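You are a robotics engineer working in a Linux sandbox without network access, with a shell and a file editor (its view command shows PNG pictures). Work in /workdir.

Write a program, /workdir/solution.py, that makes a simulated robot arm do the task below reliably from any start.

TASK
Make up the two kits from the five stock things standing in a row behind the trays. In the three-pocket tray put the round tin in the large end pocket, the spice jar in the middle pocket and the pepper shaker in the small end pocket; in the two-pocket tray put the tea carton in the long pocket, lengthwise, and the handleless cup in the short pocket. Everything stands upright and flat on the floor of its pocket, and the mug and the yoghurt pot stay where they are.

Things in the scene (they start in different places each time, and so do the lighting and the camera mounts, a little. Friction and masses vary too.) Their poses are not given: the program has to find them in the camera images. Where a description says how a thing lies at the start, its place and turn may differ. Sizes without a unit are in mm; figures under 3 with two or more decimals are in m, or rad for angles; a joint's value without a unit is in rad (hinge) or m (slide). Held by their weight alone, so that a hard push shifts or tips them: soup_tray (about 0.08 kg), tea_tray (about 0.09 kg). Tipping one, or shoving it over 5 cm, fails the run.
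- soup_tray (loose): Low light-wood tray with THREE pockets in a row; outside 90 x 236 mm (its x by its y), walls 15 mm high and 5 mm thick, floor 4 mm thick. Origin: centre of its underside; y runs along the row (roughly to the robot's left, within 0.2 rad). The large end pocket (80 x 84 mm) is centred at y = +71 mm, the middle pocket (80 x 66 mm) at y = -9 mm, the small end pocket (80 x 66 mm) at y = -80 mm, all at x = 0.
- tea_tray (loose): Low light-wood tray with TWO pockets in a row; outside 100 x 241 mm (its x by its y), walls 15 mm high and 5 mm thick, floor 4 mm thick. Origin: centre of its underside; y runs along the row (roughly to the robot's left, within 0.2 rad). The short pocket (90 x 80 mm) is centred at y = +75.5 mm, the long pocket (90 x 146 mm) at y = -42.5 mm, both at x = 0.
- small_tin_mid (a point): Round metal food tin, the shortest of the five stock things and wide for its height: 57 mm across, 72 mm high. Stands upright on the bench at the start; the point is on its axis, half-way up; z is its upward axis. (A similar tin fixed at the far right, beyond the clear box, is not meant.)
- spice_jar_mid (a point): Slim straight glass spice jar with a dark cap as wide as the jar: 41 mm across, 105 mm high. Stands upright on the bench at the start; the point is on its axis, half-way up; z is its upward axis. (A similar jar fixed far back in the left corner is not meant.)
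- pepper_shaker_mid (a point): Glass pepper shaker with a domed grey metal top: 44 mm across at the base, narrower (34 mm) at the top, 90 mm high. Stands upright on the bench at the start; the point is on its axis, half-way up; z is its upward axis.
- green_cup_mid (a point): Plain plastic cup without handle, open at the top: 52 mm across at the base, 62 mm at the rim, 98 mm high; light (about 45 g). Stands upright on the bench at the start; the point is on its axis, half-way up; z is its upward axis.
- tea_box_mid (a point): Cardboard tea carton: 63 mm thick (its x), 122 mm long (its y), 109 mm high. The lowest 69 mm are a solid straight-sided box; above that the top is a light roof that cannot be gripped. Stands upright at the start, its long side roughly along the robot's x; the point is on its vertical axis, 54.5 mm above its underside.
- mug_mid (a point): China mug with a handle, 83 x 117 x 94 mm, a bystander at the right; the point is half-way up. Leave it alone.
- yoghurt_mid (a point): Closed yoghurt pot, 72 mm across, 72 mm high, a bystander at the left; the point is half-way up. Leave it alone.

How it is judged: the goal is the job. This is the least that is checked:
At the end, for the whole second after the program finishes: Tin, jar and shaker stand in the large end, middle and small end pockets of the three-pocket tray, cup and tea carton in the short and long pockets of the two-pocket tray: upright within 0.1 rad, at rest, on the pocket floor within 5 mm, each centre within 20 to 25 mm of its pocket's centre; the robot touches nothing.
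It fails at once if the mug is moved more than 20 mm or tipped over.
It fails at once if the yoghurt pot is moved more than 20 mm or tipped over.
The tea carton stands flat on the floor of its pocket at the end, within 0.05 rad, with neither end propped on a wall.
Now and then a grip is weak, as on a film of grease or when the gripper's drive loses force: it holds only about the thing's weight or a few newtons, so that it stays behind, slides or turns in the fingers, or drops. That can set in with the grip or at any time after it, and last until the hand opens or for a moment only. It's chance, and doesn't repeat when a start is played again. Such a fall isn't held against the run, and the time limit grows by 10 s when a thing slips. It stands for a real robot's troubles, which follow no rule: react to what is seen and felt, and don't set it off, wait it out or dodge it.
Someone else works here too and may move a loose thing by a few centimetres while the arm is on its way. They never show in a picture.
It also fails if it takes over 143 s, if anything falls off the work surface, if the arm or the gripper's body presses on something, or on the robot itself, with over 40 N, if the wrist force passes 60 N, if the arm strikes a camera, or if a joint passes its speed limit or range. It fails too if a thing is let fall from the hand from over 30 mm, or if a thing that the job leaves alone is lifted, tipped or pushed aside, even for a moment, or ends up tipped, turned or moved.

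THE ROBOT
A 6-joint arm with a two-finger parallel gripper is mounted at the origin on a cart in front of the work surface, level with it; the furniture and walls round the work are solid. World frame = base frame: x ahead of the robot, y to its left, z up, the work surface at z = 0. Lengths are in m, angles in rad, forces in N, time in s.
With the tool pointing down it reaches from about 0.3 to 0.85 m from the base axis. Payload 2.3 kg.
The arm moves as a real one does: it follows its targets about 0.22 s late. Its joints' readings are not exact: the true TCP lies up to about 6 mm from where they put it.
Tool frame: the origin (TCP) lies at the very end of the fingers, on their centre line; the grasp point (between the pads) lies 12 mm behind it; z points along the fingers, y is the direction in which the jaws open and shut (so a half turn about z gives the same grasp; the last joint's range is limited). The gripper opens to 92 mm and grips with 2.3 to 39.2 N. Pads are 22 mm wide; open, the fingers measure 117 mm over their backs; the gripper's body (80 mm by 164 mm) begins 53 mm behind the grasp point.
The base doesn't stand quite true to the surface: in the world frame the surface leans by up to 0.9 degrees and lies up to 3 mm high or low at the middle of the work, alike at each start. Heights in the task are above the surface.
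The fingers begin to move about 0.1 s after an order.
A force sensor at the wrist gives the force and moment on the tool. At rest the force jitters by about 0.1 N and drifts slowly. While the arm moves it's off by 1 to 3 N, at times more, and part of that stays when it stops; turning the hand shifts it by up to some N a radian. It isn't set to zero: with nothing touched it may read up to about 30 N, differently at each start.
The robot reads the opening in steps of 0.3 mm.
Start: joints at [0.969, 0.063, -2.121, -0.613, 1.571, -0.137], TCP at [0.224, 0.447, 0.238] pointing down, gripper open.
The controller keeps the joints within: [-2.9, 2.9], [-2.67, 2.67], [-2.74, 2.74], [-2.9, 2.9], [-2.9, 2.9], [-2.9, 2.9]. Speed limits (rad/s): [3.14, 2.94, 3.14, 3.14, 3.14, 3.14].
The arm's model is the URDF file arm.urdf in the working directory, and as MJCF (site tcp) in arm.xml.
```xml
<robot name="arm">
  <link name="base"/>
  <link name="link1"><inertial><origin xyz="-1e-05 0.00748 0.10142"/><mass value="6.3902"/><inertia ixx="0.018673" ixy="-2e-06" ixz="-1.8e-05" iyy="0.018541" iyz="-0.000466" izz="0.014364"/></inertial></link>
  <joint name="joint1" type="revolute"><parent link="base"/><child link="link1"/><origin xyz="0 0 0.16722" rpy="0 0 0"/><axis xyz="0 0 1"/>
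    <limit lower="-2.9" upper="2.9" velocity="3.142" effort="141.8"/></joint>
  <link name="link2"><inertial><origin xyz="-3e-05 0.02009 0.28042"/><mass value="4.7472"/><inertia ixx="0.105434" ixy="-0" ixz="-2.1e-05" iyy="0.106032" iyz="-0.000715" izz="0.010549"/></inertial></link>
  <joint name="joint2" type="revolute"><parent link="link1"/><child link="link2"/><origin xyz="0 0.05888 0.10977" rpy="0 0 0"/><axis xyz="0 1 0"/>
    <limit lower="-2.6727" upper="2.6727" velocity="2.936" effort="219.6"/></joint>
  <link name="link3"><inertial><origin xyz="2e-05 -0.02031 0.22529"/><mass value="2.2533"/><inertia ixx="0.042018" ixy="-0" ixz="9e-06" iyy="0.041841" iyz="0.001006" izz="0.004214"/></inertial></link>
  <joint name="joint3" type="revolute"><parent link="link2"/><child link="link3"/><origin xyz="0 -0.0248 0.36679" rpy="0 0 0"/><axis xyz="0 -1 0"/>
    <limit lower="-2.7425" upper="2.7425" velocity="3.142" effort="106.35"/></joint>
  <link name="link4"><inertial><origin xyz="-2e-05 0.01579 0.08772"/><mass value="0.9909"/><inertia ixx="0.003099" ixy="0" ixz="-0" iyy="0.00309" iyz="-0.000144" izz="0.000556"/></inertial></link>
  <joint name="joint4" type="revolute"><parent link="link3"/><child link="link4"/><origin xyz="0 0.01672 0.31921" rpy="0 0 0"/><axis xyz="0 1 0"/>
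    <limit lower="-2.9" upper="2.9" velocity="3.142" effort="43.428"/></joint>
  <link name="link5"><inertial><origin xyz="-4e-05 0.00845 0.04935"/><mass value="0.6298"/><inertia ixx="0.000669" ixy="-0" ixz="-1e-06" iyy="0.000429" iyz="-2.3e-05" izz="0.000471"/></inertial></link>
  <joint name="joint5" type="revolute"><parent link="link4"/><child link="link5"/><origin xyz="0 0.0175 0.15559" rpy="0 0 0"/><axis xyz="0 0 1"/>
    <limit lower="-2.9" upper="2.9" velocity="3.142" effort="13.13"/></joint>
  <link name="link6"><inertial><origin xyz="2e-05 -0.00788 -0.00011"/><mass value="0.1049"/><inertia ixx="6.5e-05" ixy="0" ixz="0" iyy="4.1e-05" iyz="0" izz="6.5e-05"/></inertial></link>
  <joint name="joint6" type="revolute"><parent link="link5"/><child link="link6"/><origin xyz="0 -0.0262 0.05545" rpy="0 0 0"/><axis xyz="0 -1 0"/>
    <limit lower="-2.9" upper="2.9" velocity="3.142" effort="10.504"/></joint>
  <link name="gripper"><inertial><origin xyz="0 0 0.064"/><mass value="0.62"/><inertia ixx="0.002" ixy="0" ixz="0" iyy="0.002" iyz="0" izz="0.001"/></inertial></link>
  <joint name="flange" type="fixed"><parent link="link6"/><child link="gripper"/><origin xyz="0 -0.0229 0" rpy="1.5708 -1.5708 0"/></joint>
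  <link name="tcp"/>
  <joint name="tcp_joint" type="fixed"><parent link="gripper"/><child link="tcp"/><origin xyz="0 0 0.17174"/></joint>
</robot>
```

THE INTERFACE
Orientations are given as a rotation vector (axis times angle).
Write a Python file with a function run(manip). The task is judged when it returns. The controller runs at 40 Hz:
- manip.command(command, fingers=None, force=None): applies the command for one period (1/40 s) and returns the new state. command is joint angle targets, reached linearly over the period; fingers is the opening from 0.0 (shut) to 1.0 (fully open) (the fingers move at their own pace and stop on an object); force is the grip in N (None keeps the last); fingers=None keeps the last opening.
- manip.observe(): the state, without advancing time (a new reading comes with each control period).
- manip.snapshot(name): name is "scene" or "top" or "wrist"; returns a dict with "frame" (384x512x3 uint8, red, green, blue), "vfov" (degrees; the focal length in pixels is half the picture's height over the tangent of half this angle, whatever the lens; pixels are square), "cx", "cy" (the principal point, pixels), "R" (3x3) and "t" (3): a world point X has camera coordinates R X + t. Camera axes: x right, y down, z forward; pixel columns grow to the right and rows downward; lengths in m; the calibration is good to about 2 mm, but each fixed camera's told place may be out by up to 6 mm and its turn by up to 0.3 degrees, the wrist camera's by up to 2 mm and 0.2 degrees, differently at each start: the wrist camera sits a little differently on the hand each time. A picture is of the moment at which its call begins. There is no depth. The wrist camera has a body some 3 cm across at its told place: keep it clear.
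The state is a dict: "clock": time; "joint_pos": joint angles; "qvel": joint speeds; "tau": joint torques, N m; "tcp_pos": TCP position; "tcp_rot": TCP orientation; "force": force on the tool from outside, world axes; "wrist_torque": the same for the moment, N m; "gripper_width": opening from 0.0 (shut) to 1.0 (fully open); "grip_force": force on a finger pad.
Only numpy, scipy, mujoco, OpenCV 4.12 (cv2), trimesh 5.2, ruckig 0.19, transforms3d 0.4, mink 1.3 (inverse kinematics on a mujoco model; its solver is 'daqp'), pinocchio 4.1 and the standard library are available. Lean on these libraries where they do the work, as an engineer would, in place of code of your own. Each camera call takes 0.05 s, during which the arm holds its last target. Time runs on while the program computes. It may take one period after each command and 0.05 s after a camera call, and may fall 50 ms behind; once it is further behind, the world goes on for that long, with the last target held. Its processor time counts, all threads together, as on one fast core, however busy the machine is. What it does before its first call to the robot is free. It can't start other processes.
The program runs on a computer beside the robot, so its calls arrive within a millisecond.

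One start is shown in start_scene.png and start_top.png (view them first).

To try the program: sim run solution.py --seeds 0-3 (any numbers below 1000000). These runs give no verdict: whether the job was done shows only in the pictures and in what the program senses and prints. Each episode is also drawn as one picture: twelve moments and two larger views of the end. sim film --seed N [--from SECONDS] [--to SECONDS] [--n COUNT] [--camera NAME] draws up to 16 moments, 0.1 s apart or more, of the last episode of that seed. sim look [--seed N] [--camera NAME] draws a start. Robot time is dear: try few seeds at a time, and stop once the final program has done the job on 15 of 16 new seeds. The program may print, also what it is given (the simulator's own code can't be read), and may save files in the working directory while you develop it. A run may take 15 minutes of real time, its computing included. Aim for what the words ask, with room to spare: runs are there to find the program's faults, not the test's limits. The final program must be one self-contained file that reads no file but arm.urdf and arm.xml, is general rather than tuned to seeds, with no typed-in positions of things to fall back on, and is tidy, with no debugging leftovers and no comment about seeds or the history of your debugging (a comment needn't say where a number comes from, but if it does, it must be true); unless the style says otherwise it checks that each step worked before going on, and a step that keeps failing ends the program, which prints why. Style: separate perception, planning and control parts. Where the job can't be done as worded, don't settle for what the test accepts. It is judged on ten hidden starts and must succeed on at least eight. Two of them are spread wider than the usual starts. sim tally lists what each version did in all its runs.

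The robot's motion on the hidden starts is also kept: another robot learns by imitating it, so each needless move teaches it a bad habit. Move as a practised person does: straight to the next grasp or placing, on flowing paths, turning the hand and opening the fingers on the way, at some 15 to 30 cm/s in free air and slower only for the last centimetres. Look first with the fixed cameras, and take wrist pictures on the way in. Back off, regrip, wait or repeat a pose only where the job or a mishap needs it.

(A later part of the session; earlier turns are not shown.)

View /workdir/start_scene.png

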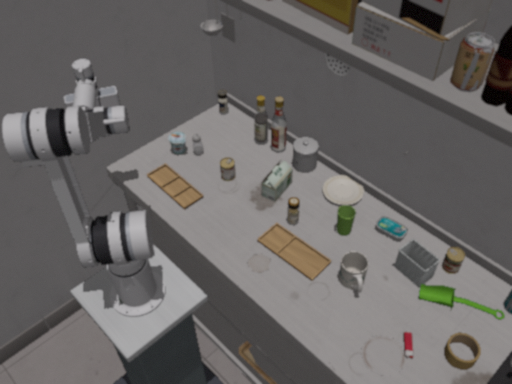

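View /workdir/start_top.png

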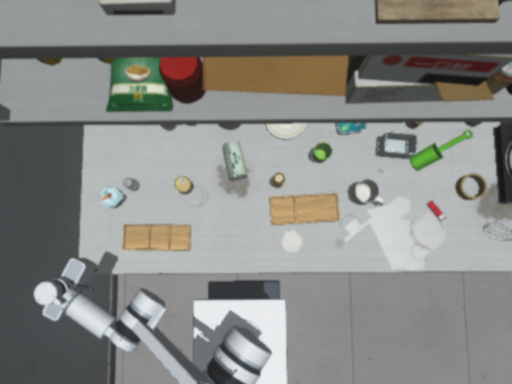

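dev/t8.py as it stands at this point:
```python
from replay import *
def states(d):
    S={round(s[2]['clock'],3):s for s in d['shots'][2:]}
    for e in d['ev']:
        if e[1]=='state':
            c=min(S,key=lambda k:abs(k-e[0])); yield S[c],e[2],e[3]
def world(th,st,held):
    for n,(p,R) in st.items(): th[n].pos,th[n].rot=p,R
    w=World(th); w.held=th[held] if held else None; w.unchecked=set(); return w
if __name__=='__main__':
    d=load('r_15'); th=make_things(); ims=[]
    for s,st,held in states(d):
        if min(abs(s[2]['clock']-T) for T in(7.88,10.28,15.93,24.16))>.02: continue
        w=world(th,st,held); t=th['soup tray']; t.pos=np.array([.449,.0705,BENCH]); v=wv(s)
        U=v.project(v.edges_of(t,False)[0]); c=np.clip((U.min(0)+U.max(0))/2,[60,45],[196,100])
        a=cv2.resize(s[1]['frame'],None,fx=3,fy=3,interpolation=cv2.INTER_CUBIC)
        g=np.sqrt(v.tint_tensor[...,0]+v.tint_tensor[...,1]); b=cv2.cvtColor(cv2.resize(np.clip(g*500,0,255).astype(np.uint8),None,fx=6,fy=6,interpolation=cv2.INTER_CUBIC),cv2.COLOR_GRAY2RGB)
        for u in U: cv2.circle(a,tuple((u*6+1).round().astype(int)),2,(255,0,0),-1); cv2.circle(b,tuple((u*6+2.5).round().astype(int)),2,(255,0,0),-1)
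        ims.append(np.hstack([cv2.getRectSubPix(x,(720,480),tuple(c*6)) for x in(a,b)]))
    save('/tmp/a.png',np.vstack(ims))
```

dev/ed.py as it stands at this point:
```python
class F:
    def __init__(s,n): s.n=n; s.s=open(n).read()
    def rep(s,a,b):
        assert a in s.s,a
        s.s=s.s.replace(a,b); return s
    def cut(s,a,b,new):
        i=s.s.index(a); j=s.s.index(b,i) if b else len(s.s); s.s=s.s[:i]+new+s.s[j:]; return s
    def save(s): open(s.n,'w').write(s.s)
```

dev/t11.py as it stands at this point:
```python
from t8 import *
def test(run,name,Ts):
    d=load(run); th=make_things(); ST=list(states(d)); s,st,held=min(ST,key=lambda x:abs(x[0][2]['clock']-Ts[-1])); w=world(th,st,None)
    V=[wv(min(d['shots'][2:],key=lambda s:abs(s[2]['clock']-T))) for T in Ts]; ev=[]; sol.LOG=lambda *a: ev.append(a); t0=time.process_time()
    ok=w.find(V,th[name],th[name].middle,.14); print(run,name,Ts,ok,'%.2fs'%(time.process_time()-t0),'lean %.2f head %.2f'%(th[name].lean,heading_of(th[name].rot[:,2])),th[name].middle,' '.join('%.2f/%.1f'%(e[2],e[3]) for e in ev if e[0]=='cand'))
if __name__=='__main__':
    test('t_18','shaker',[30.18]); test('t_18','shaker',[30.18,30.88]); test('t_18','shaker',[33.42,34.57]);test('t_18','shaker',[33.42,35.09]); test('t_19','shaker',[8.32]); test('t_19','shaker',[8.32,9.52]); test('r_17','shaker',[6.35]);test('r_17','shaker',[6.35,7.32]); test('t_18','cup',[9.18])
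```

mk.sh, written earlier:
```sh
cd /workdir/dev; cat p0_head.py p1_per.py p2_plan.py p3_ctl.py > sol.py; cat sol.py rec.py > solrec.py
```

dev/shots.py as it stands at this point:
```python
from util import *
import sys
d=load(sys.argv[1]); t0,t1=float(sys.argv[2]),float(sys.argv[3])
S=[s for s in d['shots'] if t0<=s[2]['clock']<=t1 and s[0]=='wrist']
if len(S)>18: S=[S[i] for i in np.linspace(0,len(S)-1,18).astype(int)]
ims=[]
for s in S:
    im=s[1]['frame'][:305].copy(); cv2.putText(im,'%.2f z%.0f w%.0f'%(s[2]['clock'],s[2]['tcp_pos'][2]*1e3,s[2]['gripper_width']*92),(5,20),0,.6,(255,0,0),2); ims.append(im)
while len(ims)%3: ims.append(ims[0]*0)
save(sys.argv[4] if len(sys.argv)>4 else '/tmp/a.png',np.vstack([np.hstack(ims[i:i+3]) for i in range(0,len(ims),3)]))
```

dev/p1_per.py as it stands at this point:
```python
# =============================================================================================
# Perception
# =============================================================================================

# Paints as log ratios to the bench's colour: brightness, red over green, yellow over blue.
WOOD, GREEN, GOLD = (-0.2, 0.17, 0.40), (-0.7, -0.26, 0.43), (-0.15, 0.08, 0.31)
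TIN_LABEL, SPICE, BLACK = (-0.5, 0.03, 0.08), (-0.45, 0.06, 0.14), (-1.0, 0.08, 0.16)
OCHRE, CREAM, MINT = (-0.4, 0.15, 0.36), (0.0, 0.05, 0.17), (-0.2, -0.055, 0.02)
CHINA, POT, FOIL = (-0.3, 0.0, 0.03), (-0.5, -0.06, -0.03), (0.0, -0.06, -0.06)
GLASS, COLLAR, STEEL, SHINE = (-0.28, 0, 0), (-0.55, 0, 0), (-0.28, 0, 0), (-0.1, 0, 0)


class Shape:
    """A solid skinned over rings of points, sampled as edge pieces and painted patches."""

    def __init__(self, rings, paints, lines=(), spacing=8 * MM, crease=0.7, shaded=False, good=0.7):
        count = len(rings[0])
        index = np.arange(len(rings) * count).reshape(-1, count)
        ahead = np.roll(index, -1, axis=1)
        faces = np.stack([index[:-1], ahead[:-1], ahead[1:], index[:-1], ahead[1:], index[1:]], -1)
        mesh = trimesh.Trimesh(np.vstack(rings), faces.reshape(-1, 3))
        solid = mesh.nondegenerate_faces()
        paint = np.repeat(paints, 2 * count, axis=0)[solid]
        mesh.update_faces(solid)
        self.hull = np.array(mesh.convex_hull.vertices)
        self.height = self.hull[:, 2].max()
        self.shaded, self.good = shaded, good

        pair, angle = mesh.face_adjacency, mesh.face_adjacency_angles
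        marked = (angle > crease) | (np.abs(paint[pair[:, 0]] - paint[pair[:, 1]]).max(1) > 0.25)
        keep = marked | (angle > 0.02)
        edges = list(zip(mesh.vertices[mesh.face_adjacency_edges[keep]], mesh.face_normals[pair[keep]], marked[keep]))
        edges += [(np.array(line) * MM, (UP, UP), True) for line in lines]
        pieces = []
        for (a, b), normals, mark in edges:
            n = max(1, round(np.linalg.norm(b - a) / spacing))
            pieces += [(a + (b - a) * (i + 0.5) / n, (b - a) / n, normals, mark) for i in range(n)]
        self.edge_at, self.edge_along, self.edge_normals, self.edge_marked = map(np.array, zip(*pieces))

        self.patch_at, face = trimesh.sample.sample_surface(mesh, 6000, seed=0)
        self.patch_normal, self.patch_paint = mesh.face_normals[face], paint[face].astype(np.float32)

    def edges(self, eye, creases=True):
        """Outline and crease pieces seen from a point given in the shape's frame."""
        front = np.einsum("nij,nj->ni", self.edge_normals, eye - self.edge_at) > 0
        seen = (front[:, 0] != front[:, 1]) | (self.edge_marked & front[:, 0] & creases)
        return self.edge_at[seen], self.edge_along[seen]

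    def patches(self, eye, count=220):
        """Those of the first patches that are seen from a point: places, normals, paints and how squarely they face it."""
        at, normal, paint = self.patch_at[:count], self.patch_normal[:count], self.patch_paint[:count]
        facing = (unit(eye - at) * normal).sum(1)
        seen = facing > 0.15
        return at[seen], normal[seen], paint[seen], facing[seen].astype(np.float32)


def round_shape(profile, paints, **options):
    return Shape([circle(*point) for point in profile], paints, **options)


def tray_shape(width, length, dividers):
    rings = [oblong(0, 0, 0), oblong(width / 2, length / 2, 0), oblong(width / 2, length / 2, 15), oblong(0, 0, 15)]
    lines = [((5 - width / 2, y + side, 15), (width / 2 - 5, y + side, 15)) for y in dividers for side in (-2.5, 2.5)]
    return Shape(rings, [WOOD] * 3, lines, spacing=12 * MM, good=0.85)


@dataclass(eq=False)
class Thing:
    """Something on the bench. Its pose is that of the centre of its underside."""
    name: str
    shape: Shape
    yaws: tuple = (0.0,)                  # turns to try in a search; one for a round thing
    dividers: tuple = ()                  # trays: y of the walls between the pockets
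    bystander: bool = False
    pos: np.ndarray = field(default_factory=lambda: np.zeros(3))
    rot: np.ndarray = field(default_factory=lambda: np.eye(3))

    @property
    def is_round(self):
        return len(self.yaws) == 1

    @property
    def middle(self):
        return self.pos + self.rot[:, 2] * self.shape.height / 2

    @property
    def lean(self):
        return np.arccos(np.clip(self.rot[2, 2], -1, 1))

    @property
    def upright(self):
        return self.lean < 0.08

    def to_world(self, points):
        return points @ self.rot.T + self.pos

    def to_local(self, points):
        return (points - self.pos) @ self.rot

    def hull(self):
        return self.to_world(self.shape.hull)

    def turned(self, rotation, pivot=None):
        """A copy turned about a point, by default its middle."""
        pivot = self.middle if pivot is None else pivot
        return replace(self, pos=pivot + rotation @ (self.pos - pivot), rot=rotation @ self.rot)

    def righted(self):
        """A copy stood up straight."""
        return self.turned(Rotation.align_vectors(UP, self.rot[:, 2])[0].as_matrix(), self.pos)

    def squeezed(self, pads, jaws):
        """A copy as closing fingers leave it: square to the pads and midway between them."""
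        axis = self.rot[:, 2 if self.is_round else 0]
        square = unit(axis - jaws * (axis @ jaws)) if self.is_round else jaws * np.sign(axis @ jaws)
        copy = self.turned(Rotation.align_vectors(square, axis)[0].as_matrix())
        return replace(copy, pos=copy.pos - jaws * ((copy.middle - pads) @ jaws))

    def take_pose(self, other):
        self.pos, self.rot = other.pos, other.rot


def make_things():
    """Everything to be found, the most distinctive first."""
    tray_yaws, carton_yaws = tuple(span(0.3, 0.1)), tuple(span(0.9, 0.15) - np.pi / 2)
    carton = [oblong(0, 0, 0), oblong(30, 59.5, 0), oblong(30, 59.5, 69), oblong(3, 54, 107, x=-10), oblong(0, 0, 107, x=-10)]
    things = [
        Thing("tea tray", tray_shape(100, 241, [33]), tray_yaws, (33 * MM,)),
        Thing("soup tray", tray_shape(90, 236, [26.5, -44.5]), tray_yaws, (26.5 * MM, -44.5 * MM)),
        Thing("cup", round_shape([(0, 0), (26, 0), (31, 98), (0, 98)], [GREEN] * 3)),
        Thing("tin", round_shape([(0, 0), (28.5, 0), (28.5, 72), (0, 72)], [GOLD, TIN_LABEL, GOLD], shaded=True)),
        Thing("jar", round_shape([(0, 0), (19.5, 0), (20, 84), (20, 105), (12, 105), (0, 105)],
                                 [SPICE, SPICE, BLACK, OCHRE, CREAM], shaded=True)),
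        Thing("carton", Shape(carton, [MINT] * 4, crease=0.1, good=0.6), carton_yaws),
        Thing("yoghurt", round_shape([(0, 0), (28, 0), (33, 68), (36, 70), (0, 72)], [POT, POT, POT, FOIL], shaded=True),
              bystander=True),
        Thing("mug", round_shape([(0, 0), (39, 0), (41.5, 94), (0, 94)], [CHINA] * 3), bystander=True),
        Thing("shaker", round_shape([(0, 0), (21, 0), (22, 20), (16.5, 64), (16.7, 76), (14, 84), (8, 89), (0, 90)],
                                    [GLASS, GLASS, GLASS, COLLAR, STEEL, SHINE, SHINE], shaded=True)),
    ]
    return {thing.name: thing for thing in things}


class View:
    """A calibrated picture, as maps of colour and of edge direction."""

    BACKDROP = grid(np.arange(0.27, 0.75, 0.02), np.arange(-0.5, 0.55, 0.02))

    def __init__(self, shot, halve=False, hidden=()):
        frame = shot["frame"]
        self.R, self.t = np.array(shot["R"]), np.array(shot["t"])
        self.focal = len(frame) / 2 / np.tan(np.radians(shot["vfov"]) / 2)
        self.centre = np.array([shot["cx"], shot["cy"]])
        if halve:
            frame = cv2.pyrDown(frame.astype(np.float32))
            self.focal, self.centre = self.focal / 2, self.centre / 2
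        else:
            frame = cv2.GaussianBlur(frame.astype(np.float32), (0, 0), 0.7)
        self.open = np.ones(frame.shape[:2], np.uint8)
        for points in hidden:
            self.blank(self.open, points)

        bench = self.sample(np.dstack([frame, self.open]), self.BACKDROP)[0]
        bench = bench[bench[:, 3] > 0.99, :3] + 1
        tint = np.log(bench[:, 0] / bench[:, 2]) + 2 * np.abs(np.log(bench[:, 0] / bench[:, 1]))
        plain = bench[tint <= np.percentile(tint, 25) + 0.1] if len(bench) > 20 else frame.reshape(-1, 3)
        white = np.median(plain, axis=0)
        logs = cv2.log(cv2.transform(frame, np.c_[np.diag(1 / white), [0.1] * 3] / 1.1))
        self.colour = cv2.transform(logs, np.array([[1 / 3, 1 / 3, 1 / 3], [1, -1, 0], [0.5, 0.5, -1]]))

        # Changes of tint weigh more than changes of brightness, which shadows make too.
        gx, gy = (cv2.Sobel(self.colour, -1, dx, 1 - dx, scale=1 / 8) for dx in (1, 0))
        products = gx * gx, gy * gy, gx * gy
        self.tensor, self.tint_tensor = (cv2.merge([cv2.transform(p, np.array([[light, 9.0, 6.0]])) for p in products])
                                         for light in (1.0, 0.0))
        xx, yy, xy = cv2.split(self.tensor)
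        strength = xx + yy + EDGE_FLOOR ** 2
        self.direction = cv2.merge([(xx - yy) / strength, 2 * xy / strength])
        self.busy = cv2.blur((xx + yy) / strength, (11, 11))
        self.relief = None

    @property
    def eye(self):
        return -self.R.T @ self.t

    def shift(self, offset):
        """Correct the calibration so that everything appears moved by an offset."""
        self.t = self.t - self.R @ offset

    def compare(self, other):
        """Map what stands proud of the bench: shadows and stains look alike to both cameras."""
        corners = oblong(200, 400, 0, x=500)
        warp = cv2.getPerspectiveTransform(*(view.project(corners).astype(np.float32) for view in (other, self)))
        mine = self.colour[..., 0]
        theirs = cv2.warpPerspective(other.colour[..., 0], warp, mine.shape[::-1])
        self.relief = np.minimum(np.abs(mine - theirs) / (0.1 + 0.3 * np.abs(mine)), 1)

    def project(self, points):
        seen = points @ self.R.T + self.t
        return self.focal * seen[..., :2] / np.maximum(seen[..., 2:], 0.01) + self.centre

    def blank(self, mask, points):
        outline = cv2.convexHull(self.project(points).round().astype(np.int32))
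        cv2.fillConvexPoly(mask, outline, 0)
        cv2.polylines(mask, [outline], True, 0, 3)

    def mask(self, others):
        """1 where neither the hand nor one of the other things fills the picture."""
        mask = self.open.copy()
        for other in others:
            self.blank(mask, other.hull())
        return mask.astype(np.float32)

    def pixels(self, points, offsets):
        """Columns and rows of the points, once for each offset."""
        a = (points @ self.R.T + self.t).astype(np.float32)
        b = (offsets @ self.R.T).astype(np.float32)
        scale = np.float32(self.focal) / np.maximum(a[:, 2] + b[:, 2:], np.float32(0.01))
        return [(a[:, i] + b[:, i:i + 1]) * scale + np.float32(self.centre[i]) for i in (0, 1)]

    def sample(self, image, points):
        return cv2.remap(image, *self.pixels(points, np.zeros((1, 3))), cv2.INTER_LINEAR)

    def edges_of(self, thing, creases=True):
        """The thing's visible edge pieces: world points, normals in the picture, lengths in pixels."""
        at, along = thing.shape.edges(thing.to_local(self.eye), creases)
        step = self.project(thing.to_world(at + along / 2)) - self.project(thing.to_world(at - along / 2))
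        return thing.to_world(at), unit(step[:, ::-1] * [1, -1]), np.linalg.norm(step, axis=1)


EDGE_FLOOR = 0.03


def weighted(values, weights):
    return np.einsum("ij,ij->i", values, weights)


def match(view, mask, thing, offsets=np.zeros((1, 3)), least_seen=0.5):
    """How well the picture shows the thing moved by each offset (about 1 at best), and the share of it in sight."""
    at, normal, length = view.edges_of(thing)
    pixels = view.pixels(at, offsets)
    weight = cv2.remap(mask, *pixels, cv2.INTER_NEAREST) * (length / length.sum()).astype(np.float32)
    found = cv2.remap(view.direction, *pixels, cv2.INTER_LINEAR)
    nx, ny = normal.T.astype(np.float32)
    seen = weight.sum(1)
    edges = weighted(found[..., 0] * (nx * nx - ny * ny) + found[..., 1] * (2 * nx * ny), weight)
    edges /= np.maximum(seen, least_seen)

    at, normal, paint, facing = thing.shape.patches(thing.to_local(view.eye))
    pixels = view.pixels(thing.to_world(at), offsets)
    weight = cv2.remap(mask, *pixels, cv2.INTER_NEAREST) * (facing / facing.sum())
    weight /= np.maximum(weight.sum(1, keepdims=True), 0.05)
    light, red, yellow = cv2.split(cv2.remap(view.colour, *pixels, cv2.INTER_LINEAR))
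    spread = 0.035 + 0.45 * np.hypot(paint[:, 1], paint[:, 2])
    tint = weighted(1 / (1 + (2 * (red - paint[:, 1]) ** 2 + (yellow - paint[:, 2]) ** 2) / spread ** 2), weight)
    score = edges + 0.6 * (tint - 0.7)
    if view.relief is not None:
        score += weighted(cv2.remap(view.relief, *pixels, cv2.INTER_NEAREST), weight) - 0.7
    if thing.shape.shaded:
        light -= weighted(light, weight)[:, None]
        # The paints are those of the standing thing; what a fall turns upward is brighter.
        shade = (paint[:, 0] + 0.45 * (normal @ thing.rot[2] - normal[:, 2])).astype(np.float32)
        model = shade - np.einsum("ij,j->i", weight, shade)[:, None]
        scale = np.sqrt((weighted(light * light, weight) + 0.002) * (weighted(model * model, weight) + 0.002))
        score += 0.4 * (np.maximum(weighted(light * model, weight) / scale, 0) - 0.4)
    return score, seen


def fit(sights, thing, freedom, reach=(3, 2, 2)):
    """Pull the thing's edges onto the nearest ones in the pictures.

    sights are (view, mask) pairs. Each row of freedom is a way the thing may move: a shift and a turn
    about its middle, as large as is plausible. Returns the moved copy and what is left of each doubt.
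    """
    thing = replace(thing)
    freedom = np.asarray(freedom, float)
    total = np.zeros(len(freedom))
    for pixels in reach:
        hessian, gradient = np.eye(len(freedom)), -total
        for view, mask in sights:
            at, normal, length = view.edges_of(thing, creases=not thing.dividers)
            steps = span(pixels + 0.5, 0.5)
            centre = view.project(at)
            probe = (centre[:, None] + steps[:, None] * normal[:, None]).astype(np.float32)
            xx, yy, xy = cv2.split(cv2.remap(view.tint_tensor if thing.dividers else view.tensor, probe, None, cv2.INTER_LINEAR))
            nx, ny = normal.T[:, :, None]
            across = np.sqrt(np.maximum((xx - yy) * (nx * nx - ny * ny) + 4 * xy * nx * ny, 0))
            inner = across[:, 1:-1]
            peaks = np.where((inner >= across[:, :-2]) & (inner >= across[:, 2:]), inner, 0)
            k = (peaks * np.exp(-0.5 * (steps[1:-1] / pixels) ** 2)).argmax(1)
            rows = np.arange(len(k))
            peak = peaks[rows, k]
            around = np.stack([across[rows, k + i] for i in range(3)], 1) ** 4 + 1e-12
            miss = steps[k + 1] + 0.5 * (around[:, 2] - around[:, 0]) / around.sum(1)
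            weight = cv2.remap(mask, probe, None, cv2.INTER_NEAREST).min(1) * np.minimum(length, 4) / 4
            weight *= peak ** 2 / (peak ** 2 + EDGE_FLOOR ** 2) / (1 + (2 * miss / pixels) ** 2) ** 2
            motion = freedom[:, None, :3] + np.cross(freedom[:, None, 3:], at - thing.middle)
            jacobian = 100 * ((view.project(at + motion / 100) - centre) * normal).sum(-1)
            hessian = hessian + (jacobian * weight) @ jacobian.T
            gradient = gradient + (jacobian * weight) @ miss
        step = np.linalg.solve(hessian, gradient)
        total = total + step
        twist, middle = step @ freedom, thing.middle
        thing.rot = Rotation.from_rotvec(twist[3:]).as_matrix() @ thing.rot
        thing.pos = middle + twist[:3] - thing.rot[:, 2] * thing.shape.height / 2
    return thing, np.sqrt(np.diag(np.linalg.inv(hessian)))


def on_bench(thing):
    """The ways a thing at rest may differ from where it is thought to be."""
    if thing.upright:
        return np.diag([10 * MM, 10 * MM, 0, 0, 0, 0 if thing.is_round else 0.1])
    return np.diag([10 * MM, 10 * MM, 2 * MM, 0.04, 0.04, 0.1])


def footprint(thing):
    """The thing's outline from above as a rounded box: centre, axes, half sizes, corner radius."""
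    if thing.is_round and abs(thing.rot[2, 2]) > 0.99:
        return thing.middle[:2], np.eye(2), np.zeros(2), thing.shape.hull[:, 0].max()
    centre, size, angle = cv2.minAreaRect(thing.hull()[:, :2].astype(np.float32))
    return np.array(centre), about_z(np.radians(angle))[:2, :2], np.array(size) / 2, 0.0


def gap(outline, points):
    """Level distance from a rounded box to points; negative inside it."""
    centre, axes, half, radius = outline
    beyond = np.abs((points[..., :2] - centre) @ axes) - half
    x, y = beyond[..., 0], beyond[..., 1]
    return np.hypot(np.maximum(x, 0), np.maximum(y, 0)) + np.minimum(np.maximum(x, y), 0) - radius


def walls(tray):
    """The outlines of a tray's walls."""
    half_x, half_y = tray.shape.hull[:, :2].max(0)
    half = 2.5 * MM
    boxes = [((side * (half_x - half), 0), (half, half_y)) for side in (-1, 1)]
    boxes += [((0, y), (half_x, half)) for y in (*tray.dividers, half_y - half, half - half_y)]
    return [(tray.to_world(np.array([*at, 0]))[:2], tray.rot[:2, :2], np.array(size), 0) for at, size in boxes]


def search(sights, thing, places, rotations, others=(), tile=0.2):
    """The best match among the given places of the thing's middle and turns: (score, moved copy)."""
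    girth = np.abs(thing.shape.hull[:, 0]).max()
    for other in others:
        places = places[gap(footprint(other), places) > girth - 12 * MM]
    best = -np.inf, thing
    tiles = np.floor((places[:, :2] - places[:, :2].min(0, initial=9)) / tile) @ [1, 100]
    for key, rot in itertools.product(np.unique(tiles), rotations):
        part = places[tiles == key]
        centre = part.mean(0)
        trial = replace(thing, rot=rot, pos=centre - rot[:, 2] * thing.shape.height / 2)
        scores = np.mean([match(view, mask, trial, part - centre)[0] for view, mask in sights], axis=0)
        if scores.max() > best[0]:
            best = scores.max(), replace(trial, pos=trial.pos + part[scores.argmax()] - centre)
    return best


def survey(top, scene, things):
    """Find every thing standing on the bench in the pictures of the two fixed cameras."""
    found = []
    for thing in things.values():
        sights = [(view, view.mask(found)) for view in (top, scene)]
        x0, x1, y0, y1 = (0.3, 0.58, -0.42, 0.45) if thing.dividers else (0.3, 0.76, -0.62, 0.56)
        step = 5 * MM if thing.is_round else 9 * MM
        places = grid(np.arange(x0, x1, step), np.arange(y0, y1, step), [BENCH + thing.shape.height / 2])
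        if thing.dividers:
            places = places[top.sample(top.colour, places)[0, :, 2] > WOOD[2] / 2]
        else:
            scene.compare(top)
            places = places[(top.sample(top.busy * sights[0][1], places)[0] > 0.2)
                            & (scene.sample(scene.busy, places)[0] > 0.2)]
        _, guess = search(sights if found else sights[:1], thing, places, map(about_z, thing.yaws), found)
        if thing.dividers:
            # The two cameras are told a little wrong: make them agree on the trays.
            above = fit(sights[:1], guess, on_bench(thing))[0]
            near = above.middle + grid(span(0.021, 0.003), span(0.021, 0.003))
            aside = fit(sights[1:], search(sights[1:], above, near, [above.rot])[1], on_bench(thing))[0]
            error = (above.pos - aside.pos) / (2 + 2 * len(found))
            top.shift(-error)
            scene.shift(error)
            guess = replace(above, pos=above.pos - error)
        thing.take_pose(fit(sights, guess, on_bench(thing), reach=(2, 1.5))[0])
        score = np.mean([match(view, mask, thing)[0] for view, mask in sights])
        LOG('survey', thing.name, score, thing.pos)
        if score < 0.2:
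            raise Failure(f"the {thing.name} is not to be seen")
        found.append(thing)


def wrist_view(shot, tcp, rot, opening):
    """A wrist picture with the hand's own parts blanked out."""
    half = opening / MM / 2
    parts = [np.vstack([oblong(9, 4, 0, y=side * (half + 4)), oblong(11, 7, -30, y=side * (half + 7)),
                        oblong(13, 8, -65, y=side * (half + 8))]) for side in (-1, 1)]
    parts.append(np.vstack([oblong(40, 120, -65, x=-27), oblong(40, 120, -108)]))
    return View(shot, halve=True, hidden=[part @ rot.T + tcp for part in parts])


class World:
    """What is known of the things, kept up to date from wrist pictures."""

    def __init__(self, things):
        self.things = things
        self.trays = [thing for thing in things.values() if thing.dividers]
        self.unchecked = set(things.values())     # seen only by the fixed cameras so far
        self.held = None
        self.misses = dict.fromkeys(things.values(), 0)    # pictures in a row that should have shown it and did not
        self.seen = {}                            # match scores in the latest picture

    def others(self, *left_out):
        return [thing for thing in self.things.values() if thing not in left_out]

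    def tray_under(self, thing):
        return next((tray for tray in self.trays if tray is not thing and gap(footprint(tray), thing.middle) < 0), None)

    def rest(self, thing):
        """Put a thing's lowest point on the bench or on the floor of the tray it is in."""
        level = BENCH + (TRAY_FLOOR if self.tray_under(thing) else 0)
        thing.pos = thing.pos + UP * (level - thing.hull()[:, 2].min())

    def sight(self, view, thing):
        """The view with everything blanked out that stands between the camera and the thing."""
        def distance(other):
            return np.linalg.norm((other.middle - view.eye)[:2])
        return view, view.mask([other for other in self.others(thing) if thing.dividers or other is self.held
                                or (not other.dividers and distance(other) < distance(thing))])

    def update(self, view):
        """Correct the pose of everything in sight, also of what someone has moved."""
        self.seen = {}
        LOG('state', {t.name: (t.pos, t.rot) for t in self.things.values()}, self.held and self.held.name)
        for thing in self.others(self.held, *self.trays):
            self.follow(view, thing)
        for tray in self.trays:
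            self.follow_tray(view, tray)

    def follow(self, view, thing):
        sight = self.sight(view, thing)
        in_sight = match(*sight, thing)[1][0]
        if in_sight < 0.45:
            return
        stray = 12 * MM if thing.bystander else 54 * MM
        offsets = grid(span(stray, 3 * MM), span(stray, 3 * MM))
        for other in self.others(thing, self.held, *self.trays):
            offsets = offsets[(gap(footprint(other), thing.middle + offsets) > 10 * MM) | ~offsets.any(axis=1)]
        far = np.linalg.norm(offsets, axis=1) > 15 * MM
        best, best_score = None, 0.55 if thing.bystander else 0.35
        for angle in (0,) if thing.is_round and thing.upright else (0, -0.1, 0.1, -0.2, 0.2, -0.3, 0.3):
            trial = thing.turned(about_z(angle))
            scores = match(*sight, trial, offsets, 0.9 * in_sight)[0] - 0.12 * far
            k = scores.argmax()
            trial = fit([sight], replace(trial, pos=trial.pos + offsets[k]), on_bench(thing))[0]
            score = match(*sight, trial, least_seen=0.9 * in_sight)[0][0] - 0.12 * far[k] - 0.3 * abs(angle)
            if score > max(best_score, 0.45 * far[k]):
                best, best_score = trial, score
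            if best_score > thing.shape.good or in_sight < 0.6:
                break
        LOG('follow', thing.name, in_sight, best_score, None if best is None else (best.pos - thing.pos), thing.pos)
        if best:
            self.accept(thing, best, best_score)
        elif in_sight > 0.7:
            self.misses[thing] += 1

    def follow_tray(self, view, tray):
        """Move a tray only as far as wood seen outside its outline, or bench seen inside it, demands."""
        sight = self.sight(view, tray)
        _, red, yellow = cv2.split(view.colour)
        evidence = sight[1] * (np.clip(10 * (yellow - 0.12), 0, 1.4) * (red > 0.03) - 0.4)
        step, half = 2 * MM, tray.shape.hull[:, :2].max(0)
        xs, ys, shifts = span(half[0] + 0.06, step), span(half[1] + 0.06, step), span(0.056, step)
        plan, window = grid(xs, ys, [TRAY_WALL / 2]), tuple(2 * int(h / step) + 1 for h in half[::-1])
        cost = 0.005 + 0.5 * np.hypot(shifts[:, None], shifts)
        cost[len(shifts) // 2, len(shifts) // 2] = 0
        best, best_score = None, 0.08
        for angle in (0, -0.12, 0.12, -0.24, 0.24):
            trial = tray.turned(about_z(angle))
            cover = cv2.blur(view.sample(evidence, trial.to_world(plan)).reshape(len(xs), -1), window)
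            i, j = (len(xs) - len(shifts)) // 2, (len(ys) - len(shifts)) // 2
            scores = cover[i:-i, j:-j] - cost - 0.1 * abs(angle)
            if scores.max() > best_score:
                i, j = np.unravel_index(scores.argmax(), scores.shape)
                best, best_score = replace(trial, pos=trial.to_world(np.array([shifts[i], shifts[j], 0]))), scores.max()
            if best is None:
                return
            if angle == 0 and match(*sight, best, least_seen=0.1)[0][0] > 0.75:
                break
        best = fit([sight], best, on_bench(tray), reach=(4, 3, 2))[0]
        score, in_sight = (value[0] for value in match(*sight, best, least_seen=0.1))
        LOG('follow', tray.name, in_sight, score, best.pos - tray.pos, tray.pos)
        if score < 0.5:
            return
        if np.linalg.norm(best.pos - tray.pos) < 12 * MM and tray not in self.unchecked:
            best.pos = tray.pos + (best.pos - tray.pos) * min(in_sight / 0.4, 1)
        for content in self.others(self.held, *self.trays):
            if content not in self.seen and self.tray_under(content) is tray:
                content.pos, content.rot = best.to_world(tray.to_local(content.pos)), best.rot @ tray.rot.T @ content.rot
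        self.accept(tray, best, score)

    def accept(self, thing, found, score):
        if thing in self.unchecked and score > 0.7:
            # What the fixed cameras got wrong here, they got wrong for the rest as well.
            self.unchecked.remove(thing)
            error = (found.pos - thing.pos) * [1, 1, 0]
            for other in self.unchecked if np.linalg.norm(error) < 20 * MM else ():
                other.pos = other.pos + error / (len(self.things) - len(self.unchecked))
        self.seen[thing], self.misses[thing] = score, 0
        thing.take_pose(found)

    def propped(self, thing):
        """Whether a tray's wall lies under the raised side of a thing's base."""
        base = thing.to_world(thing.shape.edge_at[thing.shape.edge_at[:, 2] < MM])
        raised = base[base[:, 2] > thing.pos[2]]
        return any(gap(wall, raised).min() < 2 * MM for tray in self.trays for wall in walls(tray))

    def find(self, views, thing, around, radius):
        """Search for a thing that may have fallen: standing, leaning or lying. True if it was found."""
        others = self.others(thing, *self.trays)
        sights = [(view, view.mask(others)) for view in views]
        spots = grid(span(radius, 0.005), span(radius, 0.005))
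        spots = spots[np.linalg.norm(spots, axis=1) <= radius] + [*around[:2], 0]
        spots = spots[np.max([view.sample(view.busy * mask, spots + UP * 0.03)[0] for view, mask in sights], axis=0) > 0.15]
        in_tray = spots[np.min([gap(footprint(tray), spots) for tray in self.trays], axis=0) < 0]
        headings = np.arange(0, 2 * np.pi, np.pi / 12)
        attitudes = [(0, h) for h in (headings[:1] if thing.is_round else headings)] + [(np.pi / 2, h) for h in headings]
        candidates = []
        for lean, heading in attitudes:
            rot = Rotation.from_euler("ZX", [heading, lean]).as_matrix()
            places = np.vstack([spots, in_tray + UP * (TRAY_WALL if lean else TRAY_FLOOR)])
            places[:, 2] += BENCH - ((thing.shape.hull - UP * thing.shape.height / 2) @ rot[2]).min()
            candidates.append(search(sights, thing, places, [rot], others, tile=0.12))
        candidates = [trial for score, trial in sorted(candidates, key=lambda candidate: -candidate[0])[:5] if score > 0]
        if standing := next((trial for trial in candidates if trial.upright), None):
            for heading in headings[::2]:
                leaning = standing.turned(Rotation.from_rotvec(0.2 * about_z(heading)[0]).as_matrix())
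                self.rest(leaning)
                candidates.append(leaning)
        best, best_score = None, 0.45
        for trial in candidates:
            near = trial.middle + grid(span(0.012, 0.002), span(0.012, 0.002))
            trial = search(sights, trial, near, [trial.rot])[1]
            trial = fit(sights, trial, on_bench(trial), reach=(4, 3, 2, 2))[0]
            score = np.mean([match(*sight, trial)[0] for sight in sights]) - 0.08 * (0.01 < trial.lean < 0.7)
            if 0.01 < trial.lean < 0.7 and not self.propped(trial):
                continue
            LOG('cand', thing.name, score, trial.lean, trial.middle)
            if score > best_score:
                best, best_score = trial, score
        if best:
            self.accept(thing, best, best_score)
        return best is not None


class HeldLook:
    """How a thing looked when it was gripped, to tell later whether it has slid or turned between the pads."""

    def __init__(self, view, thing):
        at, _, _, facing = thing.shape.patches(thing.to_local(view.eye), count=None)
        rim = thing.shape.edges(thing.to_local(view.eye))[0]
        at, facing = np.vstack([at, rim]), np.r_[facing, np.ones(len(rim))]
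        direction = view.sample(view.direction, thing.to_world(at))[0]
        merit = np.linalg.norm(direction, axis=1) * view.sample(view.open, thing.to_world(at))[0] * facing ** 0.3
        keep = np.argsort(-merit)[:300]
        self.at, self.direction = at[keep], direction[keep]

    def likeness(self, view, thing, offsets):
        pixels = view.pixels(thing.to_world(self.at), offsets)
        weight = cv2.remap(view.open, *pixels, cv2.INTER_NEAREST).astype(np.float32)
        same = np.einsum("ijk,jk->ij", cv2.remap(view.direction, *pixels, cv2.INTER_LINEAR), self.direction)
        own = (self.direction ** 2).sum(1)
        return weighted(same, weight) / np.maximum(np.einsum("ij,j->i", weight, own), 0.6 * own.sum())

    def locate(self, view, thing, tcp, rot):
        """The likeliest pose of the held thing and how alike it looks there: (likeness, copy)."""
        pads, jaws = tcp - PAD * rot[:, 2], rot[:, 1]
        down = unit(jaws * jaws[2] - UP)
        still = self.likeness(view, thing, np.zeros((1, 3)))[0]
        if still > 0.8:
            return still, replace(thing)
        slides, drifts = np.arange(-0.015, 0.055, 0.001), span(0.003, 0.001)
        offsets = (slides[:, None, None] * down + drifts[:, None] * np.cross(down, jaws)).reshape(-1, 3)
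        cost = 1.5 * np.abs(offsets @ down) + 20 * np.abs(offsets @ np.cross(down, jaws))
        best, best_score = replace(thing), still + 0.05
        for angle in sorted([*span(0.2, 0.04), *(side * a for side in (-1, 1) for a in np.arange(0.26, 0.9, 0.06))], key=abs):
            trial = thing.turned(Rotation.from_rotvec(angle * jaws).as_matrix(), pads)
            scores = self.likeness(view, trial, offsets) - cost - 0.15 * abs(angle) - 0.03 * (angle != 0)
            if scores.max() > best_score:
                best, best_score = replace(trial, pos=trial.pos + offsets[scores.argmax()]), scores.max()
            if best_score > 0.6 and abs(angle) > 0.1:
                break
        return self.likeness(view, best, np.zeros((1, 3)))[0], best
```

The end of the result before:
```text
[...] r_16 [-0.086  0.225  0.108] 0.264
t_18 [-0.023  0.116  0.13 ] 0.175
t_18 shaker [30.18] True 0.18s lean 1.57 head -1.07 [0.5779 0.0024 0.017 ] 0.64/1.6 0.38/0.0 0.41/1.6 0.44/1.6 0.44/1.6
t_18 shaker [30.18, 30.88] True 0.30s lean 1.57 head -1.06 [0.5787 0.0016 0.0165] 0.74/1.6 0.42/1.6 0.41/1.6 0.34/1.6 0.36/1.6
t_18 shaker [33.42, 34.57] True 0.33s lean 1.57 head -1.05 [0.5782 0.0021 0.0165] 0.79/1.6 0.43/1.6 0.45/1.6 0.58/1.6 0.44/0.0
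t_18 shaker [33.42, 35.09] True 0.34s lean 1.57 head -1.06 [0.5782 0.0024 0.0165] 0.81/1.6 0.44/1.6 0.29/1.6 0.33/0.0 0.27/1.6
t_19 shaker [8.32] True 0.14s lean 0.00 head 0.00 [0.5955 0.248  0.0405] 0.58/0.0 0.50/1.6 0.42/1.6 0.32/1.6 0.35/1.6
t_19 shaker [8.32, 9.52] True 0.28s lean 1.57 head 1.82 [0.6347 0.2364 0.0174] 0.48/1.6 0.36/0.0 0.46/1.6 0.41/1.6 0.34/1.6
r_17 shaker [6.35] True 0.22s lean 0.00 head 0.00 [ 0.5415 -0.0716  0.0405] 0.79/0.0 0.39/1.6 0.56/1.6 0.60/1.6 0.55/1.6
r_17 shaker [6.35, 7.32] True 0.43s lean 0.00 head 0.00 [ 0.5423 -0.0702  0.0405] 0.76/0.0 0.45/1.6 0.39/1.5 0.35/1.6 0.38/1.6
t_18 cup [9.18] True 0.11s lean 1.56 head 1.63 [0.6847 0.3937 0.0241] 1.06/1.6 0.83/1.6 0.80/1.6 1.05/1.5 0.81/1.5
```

```bash
cd /workdir/dev; export OPENBLAS_NUM_THREADS=1; cat > t12.py <<'E'
from t8 import *
ims=[]
for run,Ts,c,h in [('t_19',[8.32,8.84,9.52,9.79],[.597,.233],-1.45),('t_18',[30.18,31.38,34.57,35.09],[.578,.002],-1.06)]:
    d=load(run); th=make_things(); t=th['shaker']; S=[min(d['shots'][2:],key=lambda s:abs(s[2]['clock']-T)) for T in Ts]; V=[wv(s) for s in S]; sg=[(v,v.mask([])) for v in V]
    best=search(sg[:3],t,grid(span(.03,.002),span(.03,.002))+[*c,.016],[Rotation.from_euler('ZY',[h+a,1.62]).as_matrix() for a in span(.3,.05)])[1]
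    best=fit(sg[:3],best,on_bench(best))[0]; print(best.middle,best.lean,heading_of(best.rot[:,2]),[match(*x,best)[0][0].round(2) for x in sg])
    row=[]
    for s,v in zip(S,V):
        a=cv2.resize(s[1]['frame'],None,fx=4,fy=4,interpolation=cv2.INTER_CUBIC); U=v.project(v.edges_of(best)[0]); c0=(U.min(0)+U.max(0))*4
        g=cv2.cvtColor(cv2.resize(np.clip(np.linalg.norm(v.direction,axis=2)*255,0,255).astype(np.uint8),None,fx=8,fy=8,interpolation=cv2.INTER_CUBIC),cv2.COLOR_GRAY2RGB)
        for u in U: cv2.circle(a,tuple((u*8+1.5).round().astype(int)),2,(255,0,0),-1); cv2.circle(g,tuple((u*8+3.5).round().astype(int)),2,(255,0,0),-1)
        row.append(np.hstack([cv2.getRectSubPix(x,(240,560),tuple(c0)) for x in(a,g)]))
    ims.append(np.hstack(row))
save('/tmp/a.png',np.vstack(ims))
E
python t12.py
```

View /tmp/a.png

```text
[0.6018 0.2149 0.0154] 1.5916937412237155 -1.4161933547842371 [np.float32(0.41), np.float32(0.39), np.float32(0.28), np.float32(0.29)]
[0.5783 0.0034 0.0146] 1.625054822470551 -1.0396419513388253 [np.float32(0.7), np.float32(0.77), np.float32(0.83), np.float32(0.5)]
```

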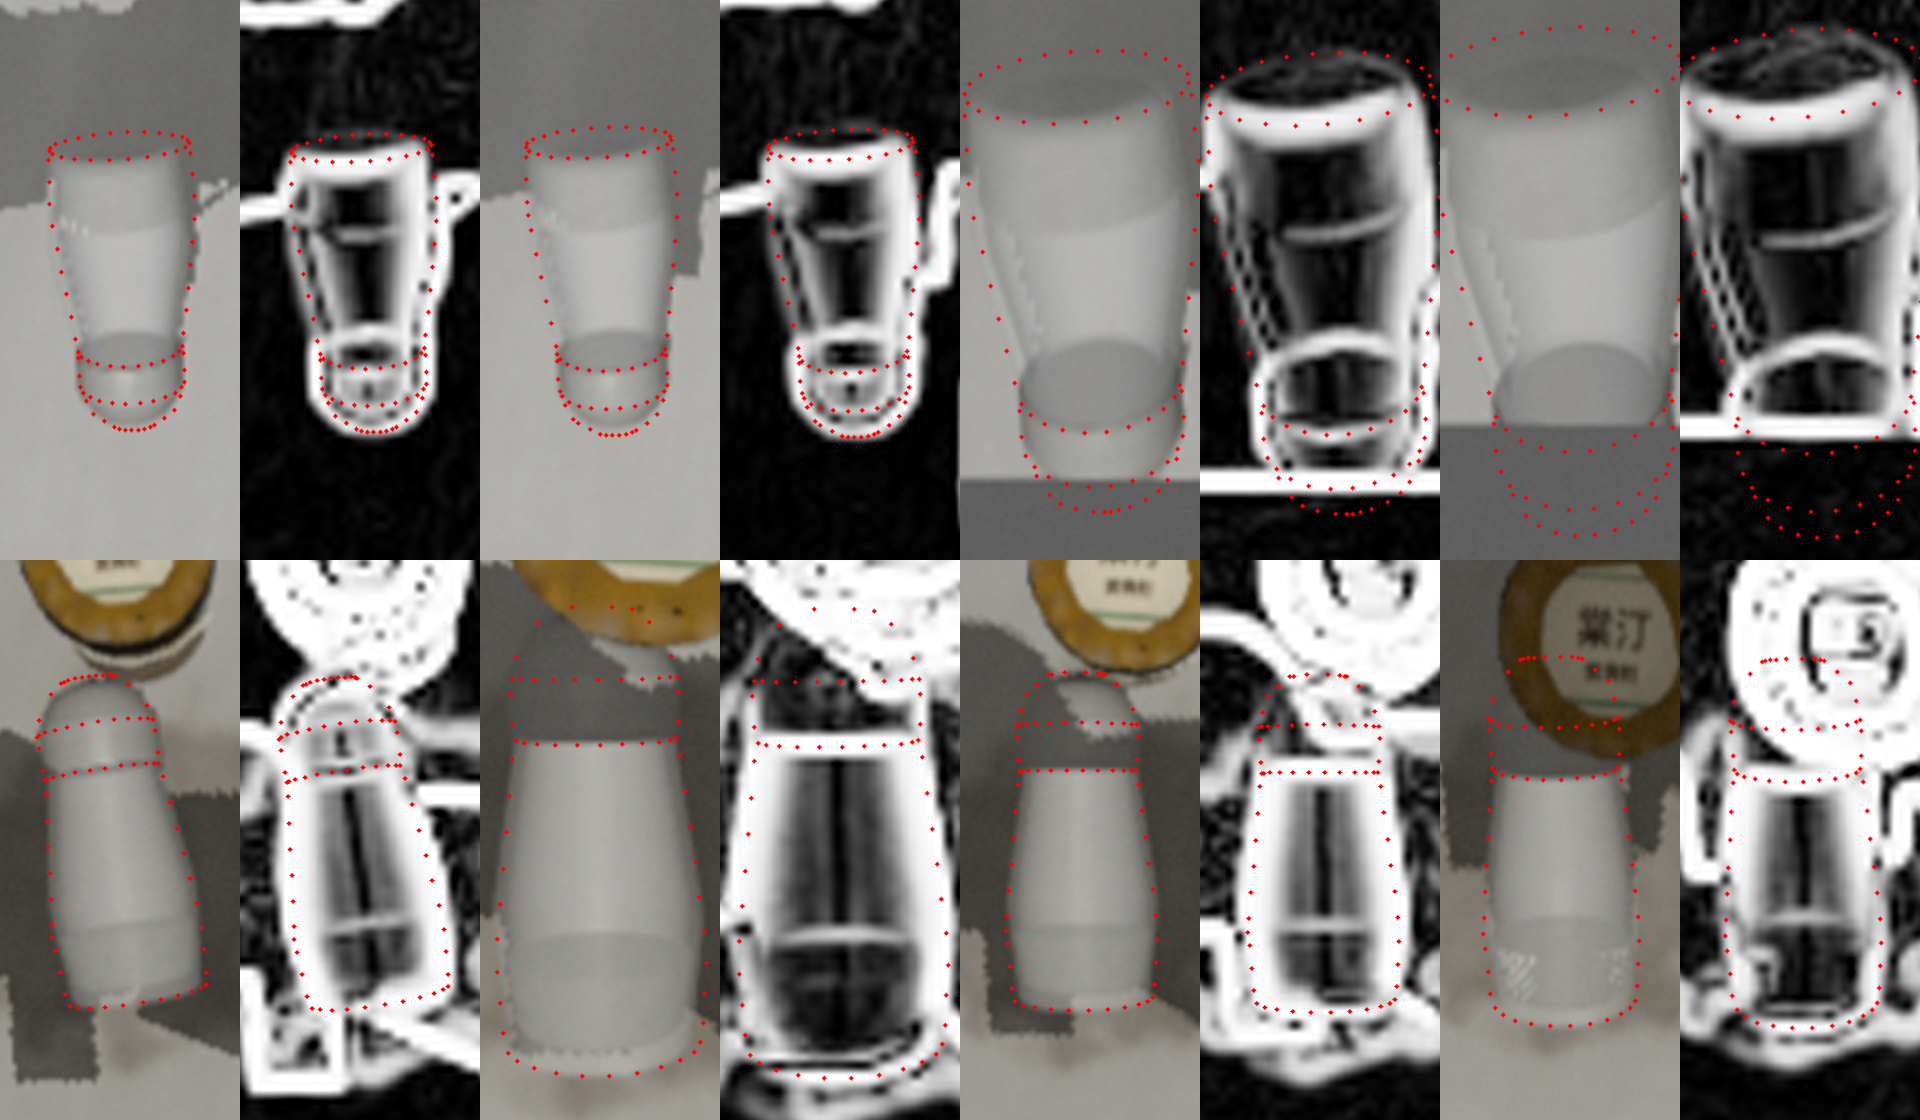

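```bash
cd /workdir/dev; export OPENBLAS_NUM_THREADS=1; python - <<'E'
from ed import F
f=F('p1_per.py')
f.rep("(21, 0), (22, 20)","(19.5, 0), (22, 20)")
f.rep("            self.focal, self.centre = self.focal / 2, self.centre / 2\n","            self.focal, self.centre, self.faintest = self.focal / 2, self.centre / 2, FLOORW\n")
f.rep("""            frame = cv2.GaussianBlur(frame.astype(np.float32), (0, 0), 0.7)
""","""            frame, self.faintest = cv2.GaussianBlur(frame.astype(np.float32), (0, 0), 0.7), 0.03
""")
f.rep("xx + yy + EDGE_FLOOR ** 2","xx + yy + self.faintest ** 2").rep("peak ** 2 + EDGE_FLOOR ** 2","peak ** 2 + 0.03 ** 2").rep("EDGE_FLOOR = 0.03","FLOORW = 0.03")
f.save()
E
sh mk.sh; cat > t13.py <<'E'
from t11 import *
for fl in(.03,.02,.012):
    sol.FLOORW=fl; print(fl)
    test('t_18','shaker',[30.18,30.88]); test('t_19','shaker',[8.32]); test('t_19','shaker',[8.32,8.84]); test('t_19','shaker',[8.32,9.52]); test('r_17','shaker',[6.35,7.32])
    # margins of ordinary tracking: true score against the best rival 2 cm or more away
    R={}
    for run in (10,11,12,14,15,17):
        d=load(f'r_{run}'); th=make_things()
        for s,st,held in list(states(d))[2::2]:
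            w=world(th,st,held); v=wv(s)
            for n in KIT:
                t=th[n]; sg=w.sight(v,t); q=match(*sg,t)[1][0]
                if n==held or q<.45 or not t.upright: continue
                o=grid(span(.054,.003),span(.054,.003)); far=np.linalg.norm(o,axis=1)>.02; sc=match(*sg,t,o,.9*q)[0]
                R.setdefault(n,[]).append((sc[~far].max(),sc[far].max()))
    for n,r in R.items(): r=np.array(r); print('   ',n,len(r),'true min/5/50',np.percentile(r[:,0],[0,5,50]).round(2),'rival 50/95/max',np.percentile(r[:,1],[50,95,100]).round(2),'margin min/5',np.percentile(r[:,0]-r[:,1],[0,5]).round(2))
E
python t13.py
```

```text
0.03
t_18 shaker [30.18, 30.88] True 0.29s lean 1.57 head -1.05 [0.5786 0.0018 0.0166] 0.77/1.6 0.46/1.6 0.41/1.6 0.41/1.6 0.37/1.6
t_19 shaker [8.32] True 0.17s lean 0.00 head 0.00 [0.5955 0.248  0.0405] 0.60/0.0 0.50/1.6 0.36/1.6 0.41/1.6 0.45/1.6
t_19 shaker [8.32, 8.84] True 0.30s lean 0.00 head 0.00 [0.5964 0.2486 0.0405] 0.56/0.0 0.46/1.6 0.44/1.6 0.38/1.6 0.34/1.6
t_19 shaker [8.32, 9.52] True 0.33s lean 1.57 head 1.81 [0.6346 0.2362 0.0175] 0.38/0.0 0.48/1.6 0.44/1.6 0.39/1.6 0.35/1.6
r_17 shaker [6.35, 7.32] True 0.37s lean 0.00 head 0.00 [ 0.5427 -0.07    0.0405] 0.78/0.0 0.39/1.6 0.37/1.6 0.37/1.6 0.48/1.6
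    tin 49 true min/5/50 [0.62 0.66 0.97] rival 50/95/max [0.19 0.38 0.52] margin min/5 [0.35 0.48]
    carton 41 true min/5/50 [0.49 0.55 0.65] rival 50/95/max [0.39 0.5  0.61] margin min/5 [0.11 0.18]
    cup 27 true min/5/50 [0.83 0.92 1.06] rival 50/95/max [0.33 0.5  0.53] margin min/5 [0.48 0.52]
    jar 39 true min/5/50 [0.67 0.77 0.9 ] rival 50/95/max [0.07 0.34 0.49] margin min/5 [0.45 0.58]
    shaker 32 true min/5/50 [0.49 0.49 0.83] rival 50/95/max [0.35 0.46 0.73] margin min/5 [0.14 0.17]
0.02
t_18 shaker [30.18, 30.88] True 0.29s lean 1.57 head -1.05 [0.5786 0.0018 0.0166] 0.78/1.6 0.48/1.6 0.46/1.6 0.43/1.6 0.41/1.6
t_19 shaker [8.32] True 0.15s lean 0.00 head 0.00 [0.5957 0.2478 0.0405] 0.63/0.0 0.50/1.6 0.50/1.6 0.36/1.6 0.36/1.6
t_19 shaker [8.32, 8.84] True 0.30s lean 0.00 head 0.00 [0.5964 0.2486 0.0405] 0.59/0.0 0.47/1.6 0.44/1.6 0.33/1.6 0.39/1.6
t_19 shaker [8.32, 9.52] True 0.31s lean 1.57 head 1.81 [0.6346 0.2362 0.0175] 0.40/0.0 0.49/1.6 0.43/1.6 0.44/1.6 0.40/1.6
r_17 shaker [6.35, 7.32] True 0.40s lean 0.00 head 0.00 [ 0.5427 -0.07    0.0405] 0.84/0.0 0.41/1.6 0.48/1.6 0.38/1.6 0.39/1.6
    tin 49 true min/5/50 [0.66 0.71 0.98] rival 50/95/max [0.21 0.4  0.55] margin min/5 [0.4 0.5]
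    carton 41 true min/5/50 [0.52 0.59 0.68] rival 50/95/max [0.41 0.52 0.65] margin min/5 [0.13 0.19]
    cup 27 true min/5/50 [0.86 0.94 1.07] rival 50/95/max [0.34 0.51 0.54] margin min/5 [0.49 0.52]
    jar 39 true min/5/50 [0.69 0.78 0.91] rival 50/95/max [0.07 0.37 0.5 ] margin min/5 [0.45 0.56]
    shaker 32 true min/5/50 [0.56 0.57 0.88] rival 50/95/max [0.36 0.49 0.78] margin min/5 [0.19 0.23]
0.012
t_18 shaker [30.18, 30.88] True 0.43s lean 1.57 head -1.05 [0.5786 0.0018 0.0166] 0.79/1.6 0.49/1.6 0.47/1.6 0.77/1.6 0.41/1.6
t_19 shaker [8.32] True 0.21s lean 0.00 head 0.00 [0.5957 0.2478 0.0405] 0.66/0.0 0.47/1.6 0.51/1.6 0.38/1.6 0.44/1.6
t_19 shaker [8.32, 8.84] True 0.40s lean 0.00 head 0.00 [0.5964 0.2486 0.0405] 0.62/0.0 0.44/1.6 0.32/1.6 0.44/1.6 0.39/1.6
t_19 shaker [8.32, 9.52] True 0.44s lean 1.57 head -1.41 [0.6023 0.2147 0.0171] 0.43/1.6 0.51/1.6 0.41/0.0 0.45/1.6 0.52/1.6
r_17 shaker [6.35, 7.32] True 0.45s lean 0.00 head 0.00 [ 0.5448 -0.0698  0.0405] 0.89/0.0 0.48/1.6 0.42/1.6 0.39/1.6 0.40/1.6
    tin 49 true min/5/50 [0.69 0.74 0.98] rival 50/95/max [0.22 0.43 0.58] margin min/5 [0.43 0.5 ]
    carton 41 true min/5/50 [0.56 0.62 0.72] rival 50/95/max [0.43 0.56 0.67] margin min/5 [0.14 0.18]
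    cup 27 true min/5/50 [0.88 0.95 1.07] rival 50/95/max [0.38 0.5  0.55] margin min/5 [0.5  0.52]
    jar 39 true min/5/50 [0.69 0.79 0.92] rival 50/95/max [0.07 0.37 0.51] margin min/5 [0.45 0.54]
    shaker 32 true min/5/50 [0.63 0.64 0.93] rival 50/95/max [0.37 0.5  0.82] margin min/5 [0.22 0.25]
```

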